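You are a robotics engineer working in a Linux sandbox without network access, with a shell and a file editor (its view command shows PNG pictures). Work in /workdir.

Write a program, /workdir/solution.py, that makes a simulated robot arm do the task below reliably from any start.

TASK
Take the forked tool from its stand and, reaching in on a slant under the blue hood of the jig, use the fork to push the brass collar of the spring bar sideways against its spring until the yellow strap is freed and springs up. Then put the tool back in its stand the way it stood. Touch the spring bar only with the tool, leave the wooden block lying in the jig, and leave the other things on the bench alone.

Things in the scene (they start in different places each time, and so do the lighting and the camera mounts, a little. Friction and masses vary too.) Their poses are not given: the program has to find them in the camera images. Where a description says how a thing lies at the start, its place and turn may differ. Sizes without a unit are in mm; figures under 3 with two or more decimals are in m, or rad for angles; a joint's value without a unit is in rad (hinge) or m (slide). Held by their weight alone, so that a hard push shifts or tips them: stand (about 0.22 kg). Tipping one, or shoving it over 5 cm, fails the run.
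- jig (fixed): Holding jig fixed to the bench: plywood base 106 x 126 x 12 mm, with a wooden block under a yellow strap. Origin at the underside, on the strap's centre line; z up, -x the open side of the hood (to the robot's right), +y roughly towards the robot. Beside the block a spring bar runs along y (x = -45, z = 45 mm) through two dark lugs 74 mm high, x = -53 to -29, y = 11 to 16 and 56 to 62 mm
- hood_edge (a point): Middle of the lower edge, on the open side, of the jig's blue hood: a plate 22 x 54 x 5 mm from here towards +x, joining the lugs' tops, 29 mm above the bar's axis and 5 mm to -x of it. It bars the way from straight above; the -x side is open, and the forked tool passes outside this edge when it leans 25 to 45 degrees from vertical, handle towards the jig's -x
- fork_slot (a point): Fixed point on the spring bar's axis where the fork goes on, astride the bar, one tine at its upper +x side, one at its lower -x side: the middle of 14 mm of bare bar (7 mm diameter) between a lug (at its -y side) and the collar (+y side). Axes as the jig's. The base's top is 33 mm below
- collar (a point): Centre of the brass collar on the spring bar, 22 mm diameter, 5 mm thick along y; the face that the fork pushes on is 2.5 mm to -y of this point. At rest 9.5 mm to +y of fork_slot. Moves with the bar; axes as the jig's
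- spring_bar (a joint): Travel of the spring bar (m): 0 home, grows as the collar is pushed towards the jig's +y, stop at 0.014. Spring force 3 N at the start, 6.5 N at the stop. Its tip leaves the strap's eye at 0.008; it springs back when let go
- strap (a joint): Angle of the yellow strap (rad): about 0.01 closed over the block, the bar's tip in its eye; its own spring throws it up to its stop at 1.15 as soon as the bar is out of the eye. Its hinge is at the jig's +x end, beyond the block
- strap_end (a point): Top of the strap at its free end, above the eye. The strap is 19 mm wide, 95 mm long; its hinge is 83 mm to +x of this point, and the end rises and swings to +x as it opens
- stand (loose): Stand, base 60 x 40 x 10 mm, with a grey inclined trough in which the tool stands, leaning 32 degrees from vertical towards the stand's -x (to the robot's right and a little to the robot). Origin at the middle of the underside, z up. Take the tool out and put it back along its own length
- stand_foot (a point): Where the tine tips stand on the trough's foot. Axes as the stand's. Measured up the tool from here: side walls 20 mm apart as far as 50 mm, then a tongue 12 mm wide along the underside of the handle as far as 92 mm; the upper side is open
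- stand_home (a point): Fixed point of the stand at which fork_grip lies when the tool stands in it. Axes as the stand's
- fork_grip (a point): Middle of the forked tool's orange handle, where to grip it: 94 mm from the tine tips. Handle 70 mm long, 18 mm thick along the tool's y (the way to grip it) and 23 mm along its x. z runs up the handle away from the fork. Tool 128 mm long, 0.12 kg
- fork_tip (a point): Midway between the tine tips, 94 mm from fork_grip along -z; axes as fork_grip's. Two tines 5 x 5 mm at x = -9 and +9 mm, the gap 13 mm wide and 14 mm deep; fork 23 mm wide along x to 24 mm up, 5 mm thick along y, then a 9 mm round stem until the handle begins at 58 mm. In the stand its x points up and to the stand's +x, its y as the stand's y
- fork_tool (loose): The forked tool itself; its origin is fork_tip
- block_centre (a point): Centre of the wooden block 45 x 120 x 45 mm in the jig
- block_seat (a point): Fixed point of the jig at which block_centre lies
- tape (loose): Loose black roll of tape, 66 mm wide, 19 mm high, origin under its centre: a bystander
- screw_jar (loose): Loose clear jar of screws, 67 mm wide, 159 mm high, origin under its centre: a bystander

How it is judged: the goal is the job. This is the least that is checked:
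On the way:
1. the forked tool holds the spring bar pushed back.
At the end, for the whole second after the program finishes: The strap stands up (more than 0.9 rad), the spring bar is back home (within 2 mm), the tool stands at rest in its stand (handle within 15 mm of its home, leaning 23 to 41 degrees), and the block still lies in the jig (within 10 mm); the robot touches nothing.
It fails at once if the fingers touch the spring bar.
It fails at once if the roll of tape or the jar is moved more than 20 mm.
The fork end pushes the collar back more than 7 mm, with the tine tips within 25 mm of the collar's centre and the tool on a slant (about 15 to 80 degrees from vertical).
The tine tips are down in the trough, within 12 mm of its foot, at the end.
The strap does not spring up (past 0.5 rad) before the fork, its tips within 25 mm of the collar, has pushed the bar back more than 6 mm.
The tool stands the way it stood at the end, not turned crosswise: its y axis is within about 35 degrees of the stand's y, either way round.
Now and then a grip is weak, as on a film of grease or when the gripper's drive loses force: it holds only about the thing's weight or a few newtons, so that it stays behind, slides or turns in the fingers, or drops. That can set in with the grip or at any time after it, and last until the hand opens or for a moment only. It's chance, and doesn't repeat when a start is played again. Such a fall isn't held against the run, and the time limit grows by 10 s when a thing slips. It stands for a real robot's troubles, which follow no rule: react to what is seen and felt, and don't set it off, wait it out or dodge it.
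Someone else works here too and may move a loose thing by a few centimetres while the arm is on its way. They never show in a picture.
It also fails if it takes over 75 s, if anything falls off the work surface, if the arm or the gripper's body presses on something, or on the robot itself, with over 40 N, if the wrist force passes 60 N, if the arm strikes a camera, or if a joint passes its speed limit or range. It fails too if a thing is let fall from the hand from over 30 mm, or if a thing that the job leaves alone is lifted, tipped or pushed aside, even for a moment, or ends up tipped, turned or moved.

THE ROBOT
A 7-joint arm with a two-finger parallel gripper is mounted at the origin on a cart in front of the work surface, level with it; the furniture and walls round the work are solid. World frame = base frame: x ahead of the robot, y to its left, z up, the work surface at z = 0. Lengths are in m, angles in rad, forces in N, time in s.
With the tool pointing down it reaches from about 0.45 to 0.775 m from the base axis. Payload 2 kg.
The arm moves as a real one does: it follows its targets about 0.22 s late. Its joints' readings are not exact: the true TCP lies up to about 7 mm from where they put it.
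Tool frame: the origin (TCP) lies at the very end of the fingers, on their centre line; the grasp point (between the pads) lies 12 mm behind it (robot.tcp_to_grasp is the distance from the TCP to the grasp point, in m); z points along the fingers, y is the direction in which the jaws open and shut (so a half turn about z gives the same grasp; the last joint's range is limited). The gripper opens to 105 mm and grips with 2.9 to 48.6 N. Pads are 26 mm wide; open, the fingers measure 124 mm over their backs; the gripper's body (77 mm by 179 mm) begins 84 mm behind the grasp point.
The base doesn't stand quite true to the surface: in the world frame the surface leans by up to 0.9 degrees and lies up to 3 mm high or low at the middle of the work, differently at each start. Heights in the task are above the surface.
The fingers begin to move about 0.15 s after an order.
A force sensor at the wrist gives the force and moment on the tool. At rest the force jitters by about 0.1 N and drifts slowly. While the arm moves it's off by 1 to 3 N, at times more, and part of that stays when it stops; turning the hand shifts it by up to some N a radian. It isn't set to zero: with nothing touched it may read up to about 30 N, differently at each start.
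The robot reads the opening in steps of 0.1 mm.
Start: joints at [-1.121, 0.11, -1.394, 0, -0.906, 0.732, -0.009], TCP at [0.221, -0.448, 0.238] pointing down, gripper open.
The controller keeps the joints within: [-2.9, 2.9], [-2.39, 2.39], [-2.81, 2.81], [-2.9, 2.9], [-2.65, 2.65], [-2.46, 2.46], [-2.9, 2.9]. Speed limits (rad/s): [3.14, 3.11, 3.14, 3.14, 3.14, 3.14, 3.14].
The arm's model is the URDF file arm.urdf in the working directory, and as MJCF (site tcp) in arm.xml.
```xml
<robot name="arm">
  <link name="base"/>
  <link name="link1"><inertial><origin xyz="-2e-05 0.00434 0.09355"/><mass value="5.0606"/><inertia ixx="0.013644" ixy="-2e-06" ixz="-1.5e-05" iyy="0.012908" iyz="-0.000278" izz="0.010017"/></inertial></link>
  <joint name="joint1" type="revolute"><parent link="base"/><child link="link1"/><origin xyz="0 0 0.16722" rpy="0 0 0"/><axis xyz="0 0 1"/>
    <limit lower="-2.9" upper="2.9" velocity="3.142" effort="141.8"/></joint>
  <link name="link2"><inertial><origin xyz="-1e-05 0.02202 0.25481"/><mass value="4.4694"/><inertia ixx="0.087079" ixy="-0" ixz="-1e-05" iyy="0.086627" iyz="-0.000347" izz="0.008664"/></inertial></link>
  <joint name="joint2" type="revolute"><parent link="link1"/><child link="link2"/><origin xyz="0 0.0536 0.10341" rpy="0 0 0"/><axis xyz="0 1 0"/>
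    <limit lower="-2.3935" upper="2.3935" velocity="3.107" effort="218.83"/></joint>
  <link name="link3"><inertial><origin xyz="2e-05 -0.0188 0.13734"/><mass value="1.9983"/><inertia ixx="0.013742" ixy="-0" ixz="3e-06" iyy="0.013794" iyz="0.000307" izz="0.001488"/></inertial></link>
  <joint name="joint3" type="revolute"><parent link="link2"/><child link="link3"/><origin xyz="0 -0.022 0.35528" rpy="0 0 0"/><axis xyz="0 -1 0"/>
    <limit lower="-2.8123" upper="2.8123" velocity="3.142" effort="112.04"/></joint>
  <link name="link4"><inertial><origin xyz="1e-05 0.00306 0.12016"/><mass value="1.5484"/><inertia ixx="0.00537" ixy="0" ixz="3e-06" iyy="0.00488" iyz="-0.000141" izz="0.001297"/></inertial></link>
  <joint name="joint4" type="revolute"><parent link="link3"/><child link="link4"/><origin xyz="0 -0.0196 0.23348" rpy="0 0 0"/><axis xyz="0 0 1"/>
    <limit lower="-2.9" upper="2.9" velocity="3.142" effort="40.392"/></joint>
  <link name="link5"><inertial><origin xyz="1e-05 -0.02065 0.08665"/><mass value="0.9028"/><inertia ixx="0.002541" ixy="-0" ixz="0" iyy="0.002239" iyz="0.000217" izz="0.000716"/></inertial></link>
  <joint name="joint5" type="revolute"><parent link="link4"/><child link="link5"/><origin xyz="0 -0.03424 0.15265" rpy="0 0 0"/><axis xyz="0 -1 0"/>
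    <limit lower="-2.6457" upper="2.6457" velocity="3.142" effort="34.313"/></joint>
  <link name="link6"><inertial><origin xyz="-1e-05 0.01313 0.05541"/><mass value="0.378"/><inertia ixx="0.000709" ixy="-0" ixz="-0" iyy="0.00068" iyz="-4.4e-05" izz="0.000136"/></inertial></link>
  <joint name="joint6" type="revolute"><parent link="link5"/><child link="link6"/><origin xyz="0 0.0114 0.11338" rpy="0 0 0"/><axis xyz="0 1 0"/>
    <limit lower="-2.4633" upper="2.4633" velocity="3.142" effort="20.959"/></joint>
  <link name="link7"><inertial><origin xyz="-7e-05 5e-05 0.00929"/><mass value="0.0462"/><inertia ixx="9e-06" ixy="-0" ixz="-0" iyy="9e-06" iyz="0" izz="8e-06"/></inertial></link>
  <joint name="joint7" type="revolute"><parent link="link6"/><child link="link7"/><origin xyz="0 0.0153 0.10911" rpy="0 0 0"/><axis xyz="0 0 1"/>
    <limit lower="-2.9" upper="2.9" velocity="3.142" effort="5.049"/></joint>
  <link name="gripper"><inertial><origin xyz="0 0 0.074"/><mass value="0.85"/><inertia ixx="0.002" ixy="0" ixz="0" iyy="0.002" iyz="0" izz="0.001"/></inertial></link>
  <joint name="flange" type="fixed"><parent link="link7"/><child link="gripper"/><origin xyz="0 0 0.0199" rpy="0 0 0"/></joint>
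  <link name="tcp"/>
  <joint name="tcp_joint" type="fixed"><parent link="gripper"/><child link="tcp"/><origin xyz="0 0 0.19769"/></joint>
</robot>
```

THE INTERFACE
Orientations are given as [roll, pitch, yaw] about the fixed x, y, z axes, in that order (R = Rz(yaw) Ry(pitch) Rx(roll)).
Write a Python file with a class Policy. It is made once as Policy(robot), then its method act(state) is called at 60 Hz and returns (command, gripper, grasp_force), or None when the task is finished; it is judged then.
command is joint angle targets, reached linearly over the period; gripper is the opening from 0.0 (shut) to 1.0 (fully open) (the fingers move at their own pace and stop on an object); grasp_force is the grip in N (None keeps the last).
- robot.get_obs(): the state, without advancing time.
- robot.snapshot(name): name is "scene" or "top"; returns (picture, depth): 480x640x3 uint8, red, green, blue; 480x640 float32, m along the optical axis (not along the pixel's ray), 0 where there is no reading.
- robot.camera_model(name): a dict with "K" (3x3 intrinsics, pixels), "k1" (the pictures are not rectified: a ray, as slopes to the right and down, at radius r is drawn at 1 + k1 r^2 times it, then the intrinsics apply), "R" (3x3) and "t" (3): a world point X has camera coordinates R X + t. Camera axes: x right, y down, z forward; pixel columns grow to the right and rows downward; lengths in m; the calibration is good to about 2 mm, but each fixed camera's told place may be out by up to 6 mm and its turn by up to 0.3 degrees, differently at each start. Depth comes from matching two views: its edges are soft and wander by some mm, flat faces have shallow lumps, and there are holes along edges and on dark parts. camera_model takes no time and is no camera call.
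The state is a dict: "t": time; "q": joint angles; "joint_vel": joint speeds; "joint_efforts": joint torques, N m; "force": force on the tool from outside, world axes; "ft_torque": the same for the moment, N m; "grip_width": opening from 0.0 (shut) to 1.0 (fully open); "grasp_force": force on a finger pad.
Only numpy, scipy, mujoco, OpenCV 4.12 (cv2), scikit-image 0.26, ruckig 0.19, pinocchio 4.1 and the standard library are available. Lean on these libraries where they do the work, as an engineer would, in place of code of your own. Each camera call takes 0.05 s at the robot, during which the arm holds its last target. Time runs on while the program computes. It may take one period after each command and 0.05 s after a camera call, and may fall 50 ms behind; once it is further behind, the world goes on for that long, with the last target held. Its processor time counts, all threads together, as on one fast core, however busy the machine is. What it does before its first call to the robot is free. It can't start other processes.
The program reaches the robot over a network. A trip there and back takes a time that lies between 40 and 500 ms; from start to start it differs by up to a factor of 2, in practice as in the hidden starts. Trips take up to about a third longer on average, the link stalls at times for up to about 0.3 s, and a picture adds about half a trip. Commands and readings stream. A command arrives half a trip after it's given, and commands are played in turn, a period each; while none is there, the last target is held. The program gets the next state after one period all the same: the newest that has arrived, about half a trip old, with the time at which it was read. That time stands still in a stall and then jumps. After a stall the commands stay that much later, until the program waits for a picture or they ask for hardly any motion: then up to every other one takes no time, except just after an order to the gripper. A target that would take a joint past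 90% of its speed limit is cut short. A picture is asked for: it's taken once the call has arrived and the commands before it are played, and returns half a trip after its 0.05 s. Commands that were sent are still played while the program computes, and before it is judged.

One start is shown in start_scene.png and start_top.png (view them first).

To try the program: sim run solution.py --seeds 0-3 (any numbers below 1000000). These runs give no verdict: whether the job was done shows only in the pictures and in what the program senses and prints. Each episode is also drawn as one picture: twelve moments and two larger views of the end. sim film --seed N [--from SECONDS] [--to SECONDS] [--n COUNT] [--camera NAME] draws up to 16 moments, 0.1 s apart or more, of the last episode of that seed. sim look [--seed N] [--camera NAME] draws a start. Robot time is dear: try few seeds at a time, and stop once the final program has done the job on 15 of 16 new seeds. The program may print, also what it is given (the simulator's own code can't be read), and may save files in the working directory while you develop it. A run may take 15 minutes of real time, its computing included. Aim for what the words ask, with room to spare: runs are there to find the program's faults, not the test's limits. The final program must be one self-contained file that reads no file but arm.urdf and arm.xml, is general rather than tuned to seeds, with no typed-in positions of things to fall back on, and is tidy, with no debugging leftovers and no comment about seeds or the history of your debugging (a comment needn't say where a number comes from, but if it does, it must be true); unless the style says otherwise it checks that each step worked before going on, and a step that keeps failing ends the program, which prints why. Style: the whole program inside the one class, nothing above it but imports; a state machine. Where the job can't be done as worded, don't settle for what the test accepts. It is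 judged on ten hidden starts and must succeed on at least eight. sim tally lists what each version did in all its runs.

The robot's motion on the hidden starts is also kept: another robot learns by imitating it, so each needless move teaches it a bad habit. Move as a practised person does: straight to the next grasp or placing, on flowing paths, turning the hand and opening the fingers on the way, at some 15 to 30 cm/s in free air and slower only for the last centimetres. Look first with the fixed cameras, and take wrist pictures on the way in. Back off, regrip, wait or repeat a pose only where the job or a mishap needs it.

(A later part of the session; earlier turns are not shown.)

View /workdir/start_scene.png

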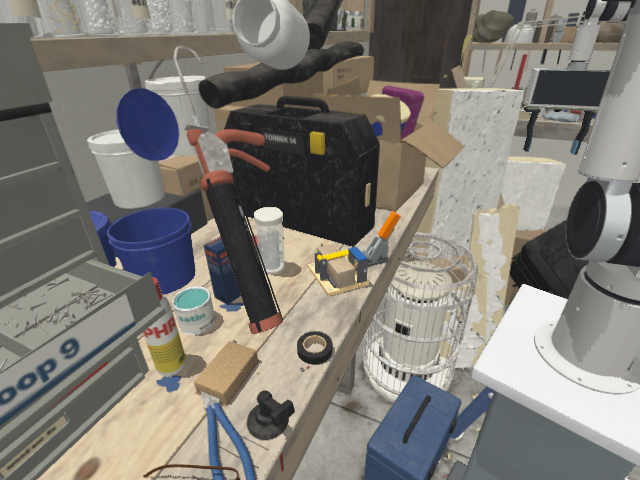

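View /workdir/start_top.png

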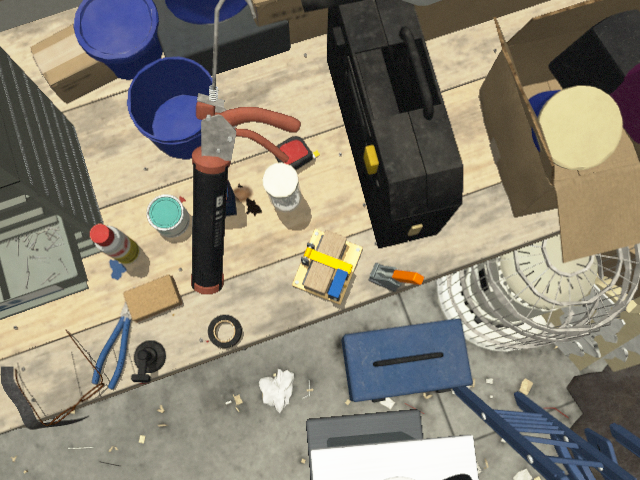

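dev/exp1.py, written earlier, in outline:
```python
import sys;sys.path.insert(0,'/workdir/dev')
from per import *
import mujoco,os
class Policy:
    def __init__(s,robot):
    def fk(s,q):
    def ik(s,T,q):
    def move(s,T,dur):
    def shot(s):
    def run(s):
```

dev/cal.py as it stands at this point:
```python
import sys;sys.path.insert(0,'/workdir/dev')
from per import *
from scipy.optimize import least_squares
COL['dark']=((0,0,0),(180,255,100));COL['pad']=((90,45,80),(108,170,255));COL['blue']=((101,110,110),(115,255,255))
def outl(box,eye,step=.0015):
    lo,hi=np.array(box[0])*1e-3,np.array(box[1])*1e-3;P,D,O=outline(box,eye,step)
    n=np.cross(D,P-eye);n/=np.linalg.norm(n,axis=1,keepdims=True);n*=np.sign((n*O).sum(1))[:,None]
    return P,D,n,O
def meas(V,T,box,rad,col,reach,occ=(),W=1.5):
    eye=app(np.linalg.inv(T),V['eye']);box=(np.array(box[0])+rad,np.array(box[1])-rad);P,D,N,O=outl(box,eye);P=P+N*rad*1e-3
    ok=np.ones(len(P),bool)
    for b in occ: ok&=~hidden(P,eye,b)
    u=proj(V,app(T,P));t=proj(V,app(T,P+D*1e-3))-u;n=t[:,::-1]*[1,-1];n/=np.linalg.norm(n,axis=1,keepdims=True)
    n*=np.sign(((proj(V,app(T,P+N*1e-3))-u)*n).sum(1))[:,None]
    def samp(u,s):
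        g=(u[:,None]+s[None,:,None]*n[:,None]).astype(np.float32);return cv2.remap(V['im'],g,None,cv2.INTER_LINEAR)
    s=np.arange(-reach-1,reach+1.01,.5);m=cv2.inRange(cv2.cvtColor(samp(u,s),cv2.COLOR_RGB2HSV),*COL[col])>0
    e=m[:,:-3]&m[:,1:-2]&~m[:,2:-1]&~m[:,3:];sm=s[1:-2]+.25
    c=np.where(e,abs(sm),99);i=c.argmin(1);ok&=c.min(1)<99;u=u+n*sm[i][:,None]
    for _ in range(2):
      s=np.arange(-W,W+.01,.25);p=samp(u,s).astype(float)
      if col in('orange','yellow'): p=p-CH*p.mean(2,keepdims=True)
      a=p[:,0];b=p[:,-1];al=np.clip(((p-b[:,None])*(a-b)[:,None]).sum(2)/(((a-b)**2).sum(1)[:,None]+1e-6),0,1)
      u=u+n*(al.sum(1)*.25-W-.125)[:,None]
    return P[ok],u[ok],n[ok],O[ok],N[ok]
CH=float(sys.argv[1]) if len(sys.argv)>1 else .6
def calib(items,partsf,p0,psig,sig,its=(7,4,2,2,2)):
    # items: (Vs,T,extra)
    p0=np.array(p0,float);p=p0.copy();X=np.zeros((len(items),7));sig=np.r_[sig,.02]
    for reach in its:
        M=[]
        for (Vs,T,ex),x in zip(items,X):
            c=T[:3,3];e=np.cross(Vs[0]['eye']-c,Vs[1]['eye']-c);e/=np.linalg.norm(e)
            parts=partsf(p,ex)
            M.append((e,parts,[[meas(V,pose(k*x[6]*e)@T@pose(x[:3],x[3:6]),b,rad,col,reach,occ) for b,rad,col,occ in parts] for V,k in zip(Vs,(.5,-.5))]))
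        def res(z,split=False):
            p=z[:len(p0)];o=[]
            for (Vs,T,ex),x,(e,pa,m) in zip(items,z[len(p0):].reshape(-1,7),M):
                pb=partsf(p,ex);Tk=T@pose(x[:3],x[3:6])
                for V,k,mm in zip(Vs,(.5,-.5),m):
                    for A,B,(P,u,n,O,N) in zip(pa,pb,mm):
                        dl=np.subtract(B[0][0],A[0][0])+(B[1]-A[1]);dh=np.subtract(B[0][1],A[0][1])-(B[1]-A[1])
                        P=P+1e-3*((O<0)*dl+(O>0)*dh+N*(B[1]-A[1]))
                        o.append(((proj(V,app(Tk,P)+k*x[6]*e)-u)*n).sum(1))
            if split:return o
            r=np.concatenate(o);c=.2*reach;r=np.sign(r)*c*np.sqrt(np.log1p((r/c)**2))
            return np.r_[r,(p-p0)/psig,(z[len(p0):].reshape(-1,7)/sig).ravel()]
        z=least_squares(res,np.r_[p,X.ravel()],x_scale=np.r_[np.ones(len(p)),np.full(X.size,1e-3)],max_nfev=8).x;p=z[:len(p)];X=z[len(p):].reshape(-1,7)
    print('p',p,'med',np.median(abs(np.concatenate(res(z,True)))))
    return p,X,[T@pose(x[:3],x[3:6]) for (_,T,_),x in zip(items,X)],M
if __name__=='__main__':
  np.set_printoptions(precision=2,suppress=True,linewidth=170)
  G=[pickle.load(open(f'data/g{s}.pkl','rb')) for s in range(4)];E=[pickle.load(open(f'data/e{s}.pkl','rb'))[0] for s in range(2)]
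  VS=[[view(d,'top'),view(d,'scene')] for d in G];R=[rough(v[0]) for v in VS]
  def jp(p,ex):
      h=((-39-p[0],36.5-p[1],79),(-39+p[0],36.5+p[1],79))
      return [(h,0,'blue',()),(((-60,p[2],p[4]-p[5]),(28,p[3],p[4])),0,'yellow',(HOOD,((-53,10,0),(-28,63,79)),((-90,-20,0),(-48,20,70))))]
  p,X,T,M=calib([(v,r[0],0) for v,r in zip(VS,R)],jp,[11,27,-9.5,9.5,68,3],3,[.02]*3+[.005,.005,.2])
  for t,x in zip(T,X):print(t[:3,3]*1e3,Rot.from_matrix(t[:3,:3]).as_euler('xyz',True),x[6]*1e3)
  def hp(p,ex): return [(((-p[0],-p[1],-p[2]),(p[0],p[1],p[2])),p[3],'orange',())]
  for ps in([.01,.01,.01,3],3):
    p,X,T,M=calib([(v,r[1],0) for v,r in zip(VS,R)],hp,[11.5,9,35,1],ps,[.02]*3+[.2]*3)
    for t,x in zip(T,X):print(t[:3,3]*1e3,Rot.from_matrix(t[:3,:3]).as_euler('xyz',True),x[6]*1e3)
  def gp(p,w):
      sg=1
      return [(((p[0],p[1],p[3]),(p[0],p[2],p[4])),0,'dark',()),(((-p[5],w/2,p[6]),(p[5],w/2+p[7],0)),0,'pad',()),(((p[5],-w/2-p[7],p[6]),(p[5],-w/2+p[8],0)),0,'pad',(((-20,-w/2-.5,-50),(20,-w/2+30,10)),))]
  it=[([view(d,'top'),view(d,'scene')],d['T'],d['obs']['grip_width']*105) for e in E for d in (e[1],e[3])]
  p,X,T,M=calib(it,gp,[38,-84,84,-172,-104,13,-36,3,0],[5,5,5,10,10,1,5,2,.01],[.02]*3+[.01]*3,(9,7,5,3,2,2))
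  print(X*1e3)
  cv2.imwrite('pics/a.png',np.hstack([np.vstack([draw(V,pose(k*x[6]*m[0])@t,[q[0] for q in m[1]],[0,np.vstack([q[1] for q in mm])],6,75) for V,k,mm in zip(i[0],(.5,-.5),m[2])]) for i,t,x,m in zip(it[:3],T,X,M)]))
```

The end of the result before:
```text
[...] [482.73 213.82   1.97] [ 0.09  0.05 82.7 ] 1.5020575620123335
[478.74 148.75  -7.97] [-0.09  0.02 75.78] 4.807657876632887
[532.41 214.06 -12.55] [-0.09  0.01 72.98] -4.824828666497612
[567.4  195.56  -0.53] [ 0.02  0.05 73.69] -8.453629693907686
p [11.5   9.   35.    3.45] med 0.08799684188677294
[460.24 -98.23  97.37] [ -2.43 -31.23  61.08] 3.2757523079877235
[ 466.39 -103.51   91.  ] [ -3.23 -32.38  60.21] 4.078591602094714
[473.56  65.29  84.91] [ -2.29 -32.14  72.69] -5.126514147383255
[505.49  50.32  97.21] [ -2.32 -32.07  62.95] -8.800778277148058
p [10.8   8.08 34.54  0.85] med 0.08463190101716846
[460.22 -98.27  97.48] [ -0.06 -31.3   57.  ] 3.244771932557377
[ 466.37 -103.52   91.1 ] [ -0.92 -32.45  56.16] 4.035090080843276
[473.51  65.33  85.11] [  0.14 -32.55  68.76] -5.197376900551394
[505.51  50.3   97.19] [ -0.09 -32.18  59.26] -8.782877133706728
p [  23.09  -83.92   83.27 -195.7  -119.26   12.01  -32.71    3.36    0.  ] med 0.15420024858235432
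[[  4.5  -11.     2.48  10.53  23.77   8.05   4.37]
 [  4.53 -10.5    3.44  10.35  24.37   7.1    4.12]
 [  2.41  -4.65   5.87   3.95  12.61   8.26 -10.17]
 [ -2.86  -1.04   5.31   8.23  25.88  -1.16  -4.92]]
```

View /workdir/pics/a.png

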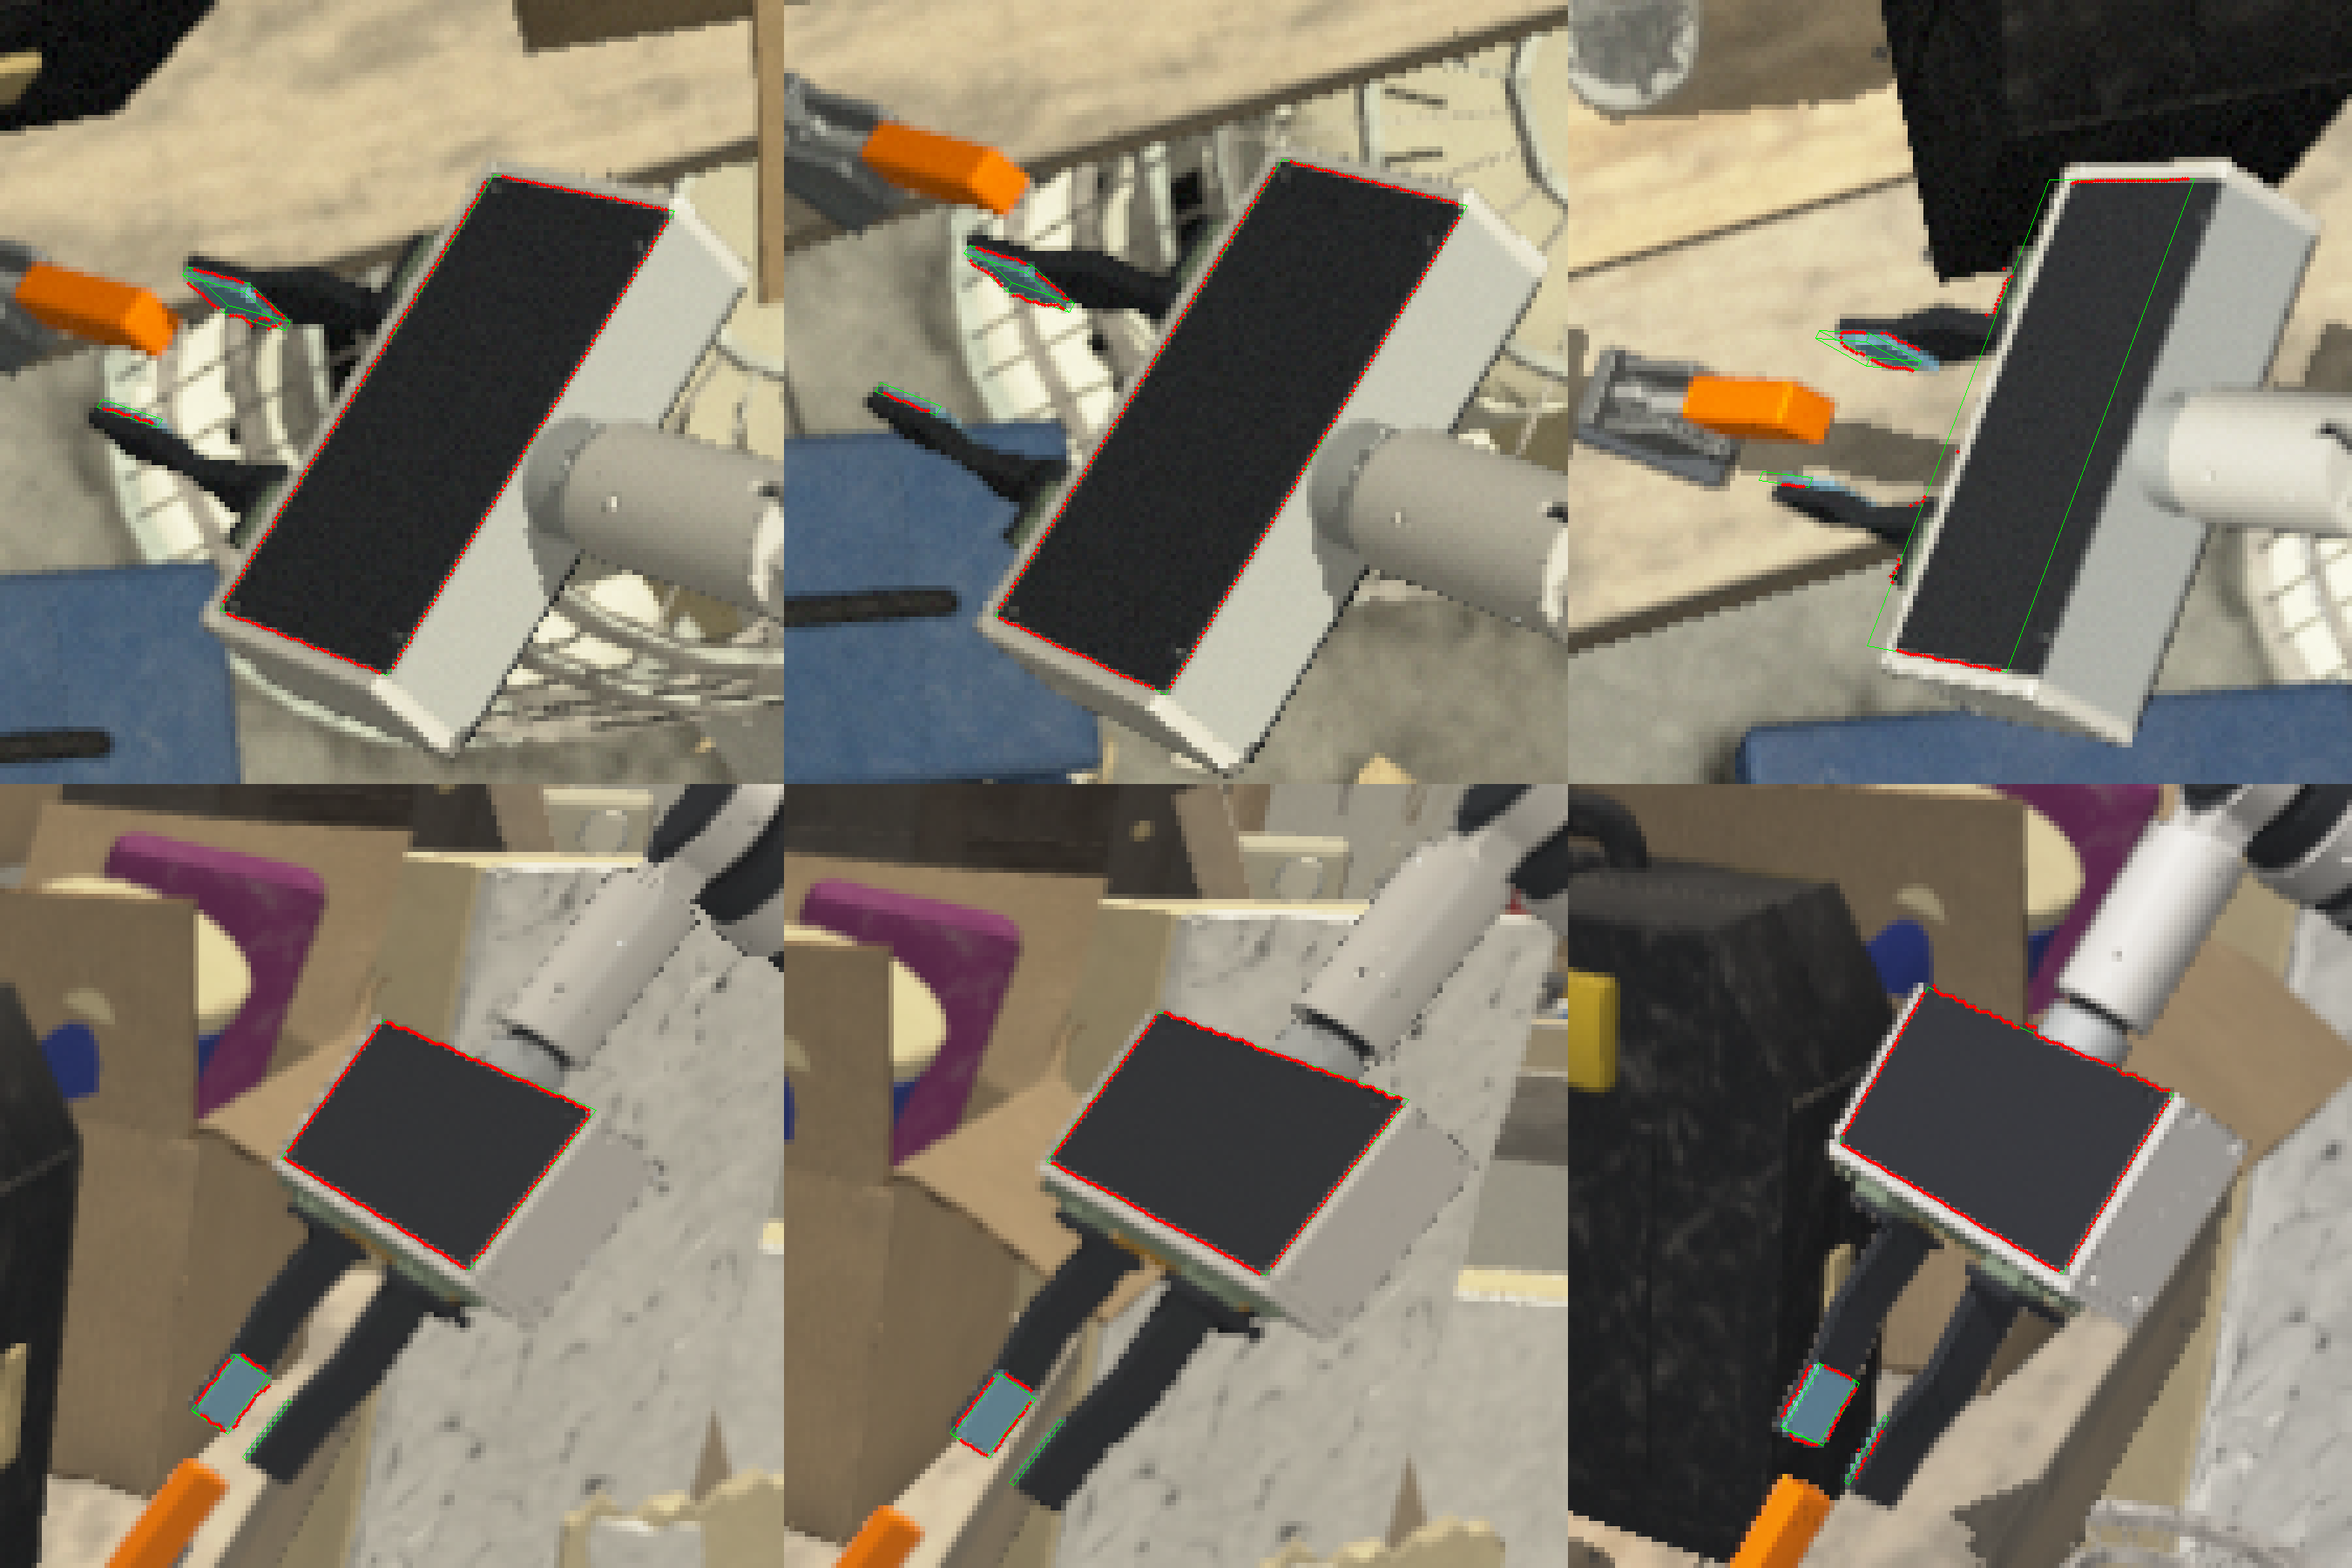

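```bash
cd /workdir; sed -i 's/\[38,-84,84,-172,-104,13,-36,3,0\]/[27,-83.5,83.5,-195,-119,12.5,-33,3,0]/; s/(9,7,5,3,2,2))/(7,5,3,2,2,2))/' dev/cal.py; python3 dev/cal.py | tail -5; python3 dev/cal.py 0 | head -15; cat > dev/tr.py <<'E'
import pickle,numpy as np,sys
sys.path.insert(0,'dev');import exp1,mujoco
P=exp1.Policy.__new__(exp1.Policy);P.m=mujoco.MjModel.from_xml_path('arm.xml');P.d=mujoco.MjData(P.m)
np.set_printoptions(precision=2,suppress=True,linewidth=170)
sh,log=pickle.load(open('data/e0.pkl','rb'))
for i,(st,q,g) in enumerate(log):
    if i%6==0: print(i,round(st['t'],2),P.fk(q)[:3,3]*1e3,(P.fk(st['q'])[:3,3]-P.fk(q)[:3,3])*1e3,st['force'],round(st['grip_width'],3),g)
E
python3 dev/tr.py
```

View /workdir/pics/film_6_2.png

```text
p [  22.9   -84.05   83.67 -196.   -119.24   12.18  -32.22    3.44    0.  ] med 0.16337494822058113
[[  4.38 -11.11   2.57  10.63  21.78  10.09   4.37]
 [  4.36 -10.63   3.52  10.54  22.17   9.22   4.07]
 [ -3.02  -0.46   5.1    7.35  24.85   0.59  -4.69]
 [ -2.98  -1.02   5.37   8.24  24.2    0.06  -5.05]]
p [11.07 26.98 -9.59  9.15 64.37  1.02] med 0.10866794410995459
[482.74 213.81   1.97] [ 0.1   0.05 82.69] 1.5150100963999438
[478.75 148.76  -8.  ] [-0.09  0.02 75.81] 4.773328785398963
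[532.39 214.07 -12.59] [-0.09  0.01 73.01] -4.871023473008158
[567.41 195.58  -0.51] [ 0.02  0.04 73.7 ] -8.42168336151484
p [11.5   9.   35.    2.74] med 0.1094615973719093
[460.17 -98.33  97.  ] [ -2.99 -30.5   61.38] 3.172649521815515
[ 466.37 -103.68   90.55] [ -3.85 -31.47  61.12] 3.9365138380744398
[473.51  65.17  84.91] [ -2.42 -31.4   72.65] -5.333915030000466
[505.49  50.24  97.29] [ -3.11 -31.81  64.1 ] -8.784107395725453
p [10.82  8.05 34.33  0.11] med 0.11566253552579292
[460.14 -98.37  97.19] [ -0.57 -30.85  57.43] 3.14904069859631
[ 466.4  -103.7    90.52] [ -1.55 -31.84  57.18] 3.941621188179653
[473.46  65.21  85.05] [ -0.01 -31.96  69.11] -5.421794130517906
[505.53  50.25  97.23] [ -0.76 -32.06  60.38] -8.77586987037847
0 0.0 [ 221.34 -448.03  237.88] [0. 0. 0.] [ 0.76 -5.57 -2.44] 1.0 0.5
6 0.72 [ 222.71 -445.69  237.32] [-1.37 -2.33  0.57] [ 0.72 -5.59 -2.38] 1.0 0.5
12 0.82 [ 226.64 -439.01  235.7 ] [-5.29 -9.02  2.18] [ 0.68 -5.44 -2.49] 1.0 0.5
18 0.94 [ 232.82 -428.48  233.15] [-11.48 -19.55   4.73] [ 0.78 -5.41 -2.41] 1.0 0.5
24 0.97 [ 240.99 -414.57  229.78] [-19.64 -33.46   8.1 ] [ 0.74 -5.64 -2.62] 1.0 0.5
30 1.13 [ 250.84 -397.78  225.72] [-29.4  -50.21  12.17] [ 0.4  -5.64 -2.69] 0.834 0.5
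36 1.24 [ 262.1  -378.59  221.08] [-37.54 -66.11  17.08] [ 0.37 -5.57 -2.62] 0.658 0.5
42 1.31 [ 274.49 -357.49  215.97] [-46.52 -82.3   21.59] [ 0.21 -5.12 -0.85] 0.553 0.5
48 1.45 [ 287.7  -334.97  210.52] [-50.5  -89.7   23.16] [ 2.06 -4.79 -3.05] 0.503 0.5
54 1.55 [ 301.47 -311.52  204.84] [-55.53 -98.8   25.16] [ 0.46 -4.93 -2.24] 0.501 0.5
60 1.62 [ 315.5  -287.62  199.06] [ -61.92 -110.15   27.76] [-0.24 -4.62 -3.44] 0.5 0.5
66 1.74 [ 329.5  -263.77  193.29] [ -62.55 -111.93   27.93] [-0.87 -5.4  -3.52] 0.5 0.5
72 1.84 [ 343.2  -240.44  187.64] [ -63.91 -113.94   28.36] [ 0.73 -5.18  0.17] 0.5 0.5
78 1.93 [ 356.29 -218.12  182.24] [ -66.65 -116.73   29.3 ] [ 1.51 -5.64 -1.87] 0.5 0.5
84 2.03 [ 368.51 -197.31  177.2 ] [ -64.12 -112.55   28.15] [ 0.15 -4.98 -2.76] 0.5 0.5
90 2.11 [ 379.56 -178.49  172.65] [ -64.76 -113.83   28.37] [-0.52 -5.16 -3.02] 0.5 0.5
96 2.25 [ 389.15 -162.14  168.69] [-54.83 -97.11  24.22] [ 2.3  -5.02 -3.8 ] 0.5 0.5
102 2.34 [ 397.01 -148.76  165.45] [-50.52 -89.6   22.42] [ 0.09 -4.7  -2.31] 0.5 0.5
108 2.42 [ 402.83 -138.84  163.05] [-46.05 -80.94  20.48] [-0.27 -6.71 -2.84] 0.5 0.5
114 2.52 [ 406.35 -132.85  161.6 ] [-39.26 -67.33  17.5 ] [-0.35 -5.21 -1.04] 0.5 0.5
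120 2.64 [ 407.31 -131.21  161.2 ] [-27.62 -45.28  12.54] [ 0.67 -5.33 -2.35] 0.5 0.5
126 2.75 [ 407.31 -131.21  161.2 ] [-18.09 -28.8    8.67] [-0.21 -6.03 -1.61] 0.5 0.5
132 2.8 [ 407.31 -131.21  161.2 ] [-14.43 -22.35   7.17] [-0.53 -5.84 -1.9 ] 0.5 0.5
138 2.88 [ 407.31 -131.21  161.2 ] [ -9.91 -14.27   5.29] [-0.45 -4.67 -3.47] 0.5 0.5
144 3.04 [ 407.31 -131.21  161.2 ] [-3.32 -4.32  2.22] [-0.32 -5.99 -3.52] 0.5 0.5
150 3.15 [ 407.31 -131.21  161.2 ] [-1.58 -1.91  1.09] [-0.13 -5.38 -2.98] 0.5 0.5
156 3.23 [ 409.4  -130.71  160.22] [-2.97 -1.58  1.62] [-0.06 -5.57 -3.52] 0.5 0.5
162 3.34 [ 414.77 -129.42  157.7 ] [-7.88 -2.34  3.84] [-0.73 -5.62 -3.39] 0.5 0.5
168 3.44 [ 422.07 -127.67  154.27] [-14.98  -3.84   7.12] [-0.62 -5.73 -2.88] 0.5 0.5
174 3.54 [ 429.93 -125.78  150.57] [-22.32  -5.61  10.75] [-0.9  -5.65 -3.72] 0.5 0.5
180 3.65 [ 437.   -124.08  147.25] [-27.11  -6.74  14.  ] [-0.61 -5.83 -3.6 ] 0.5 0.5
186 3.74 [ 441.92 -122.9   144.94] [-28.78  -6.12  13.94] [ 0.13 -5.55 -3.  ] 0.5 0.5
192 3.84 [ 443.4  -122.54  144.24] [-25.61  -3.97  10.31] [-0.93 -5.19 -3.67] 0.5 0.5
198 3.92 [ 443.4  -122.54  144.24] [-20.45  -3.19   8.  ] [-1.44 -5.33 -3.99] 0.5 0.5
204 4.04 [ 443.4  -122.54  144.24] [-12.08  -1.99   4.82] [-0.58 -4.94 -3.34] 0.5 0.5
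210 4.15 [ 443.4  -122.54  144.24] [-6.48 -0.94  2.49] [-0.05 -5.93 -2.93] 0.5 0.5
216 4.25 [ 443.4  -122.54  144.24] [-3.16 -0.25  1.07] [-0.4  -6.21 -3.56] 0.5 0.5
222 4.33 [ 443.4  -122.54  144.24] [-1.69 -0.05  0.51] [-0.67 -5.67 -2.97] 0.5 0.18
228 5.28 [ 443.4  -122.54  144.24] [-0. -0.  0.] [-0.76 -5.68 -3.31] 0.5 0.18
234 5.38 [ 443.4  -122.54  144.24] [-0. -0.  0.] [-0.74 -5.77 -2.98] 0.5 0.18
240 5.47 [ 443.4  -122.54  144.24] [-0. -0.  0.] [-0.84 -5.73 -3.28] 0.5 0.18
246 5.58 [ 443.4  -122.54  144.24] [-0.  0.  0.] [-0.88 -5.7  -3.02] 0.482 0.18
252 5.7 [ 443.4  -122.54  144.24] [-0. -0. -0.] [-0.63 -5.79 -3.21] 0.321 0.18
258 5.79 [ 443.4  -122.54  144.24] [-0.  0. -0.] [-0.79 -5.87 -3.28] 0.206 0.18
264 6.7 [ 443.24 -122.44  144.37] [ 0.15 -0.1  -0.13] [-0.77 -5.79 -3.19] 0.18 0.5
270 6.78 [ 441.09 -120.97  146.1 ] [ 2.31 -1.57 -1.85] [-0.75 -5.86 -3.16] 0.18 0.5
276 6.89 [ 436.84 -118.09  149.5 ] [ 6.55 -4.45 -5.26] [-0.88 -5.87 -3.08] 0.18 0.5
282 6.98 [ 431.1  -114.18  154.11] [12.3  -8.36 -9.86] [-0.8  -5.79 -3.32] 0.18 0.5
288 7.08 [ 424.43 -109.65  159.45] [ 18.96 -12.89 -15.21] [-0.84 -5.7  -2.88] 0.236 0.5
294 7.16 [ 417.43 -104.89  165.07] [ 26.03 -17.72 -20.5 ] [-0.97 -5.16 -3.78] 0.359 0.5
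300 7.3 [ 410.67 -100.3   170.49] [ 30.72 -19.71 -21.01] [-0.46 -6.94 -3.83] 0.491 0.5
306 7.4 [404.73 -96.26 175.25] [ 31.56 -18.46 -21.62] [-0.42 -6.31 -3.25] 0.498 0.5
312 7.49 [400.2  -93.18 178.89] [ 30.51 -17.57 -20.64] [-0.14 -6.1  -2.39] 0.5 0.5
318 7.53 [397.65 -91.45 180.93] [ 30.74 -17.71 -20.83] [-1.14 -6.28 -3.46] 0.5 0.5
324 7.68 [397.31 -91.21 181.2 ] [ 19.48 -11.49 -12.96] [-0.46 -7.13 -2.67] 0.5 0.5
330 7.79 [397.31 -91.21 181.2 ] [12.26 -7.48 -8.04] [-1.17 -6.42 -2.17] 0.5 0.5
336 7.88 [397.31 -91.21 181.2 ] [ 7.85 -4.86 -4.92] [-0.44 -5.42 -3.36] 0.5 0.5
342 7.97 [397.31 -91.21 181.2 ] [ 4.15 -2.61 -2.36] [-0.01 -5.66 -2.56] 0.5 0.5
348 8.1 [397.31 -91.21 181.2 ] [ 1.7  -1.07 -0.88] [-0.75 -5.6  -2.66] 0.5 0.5
```

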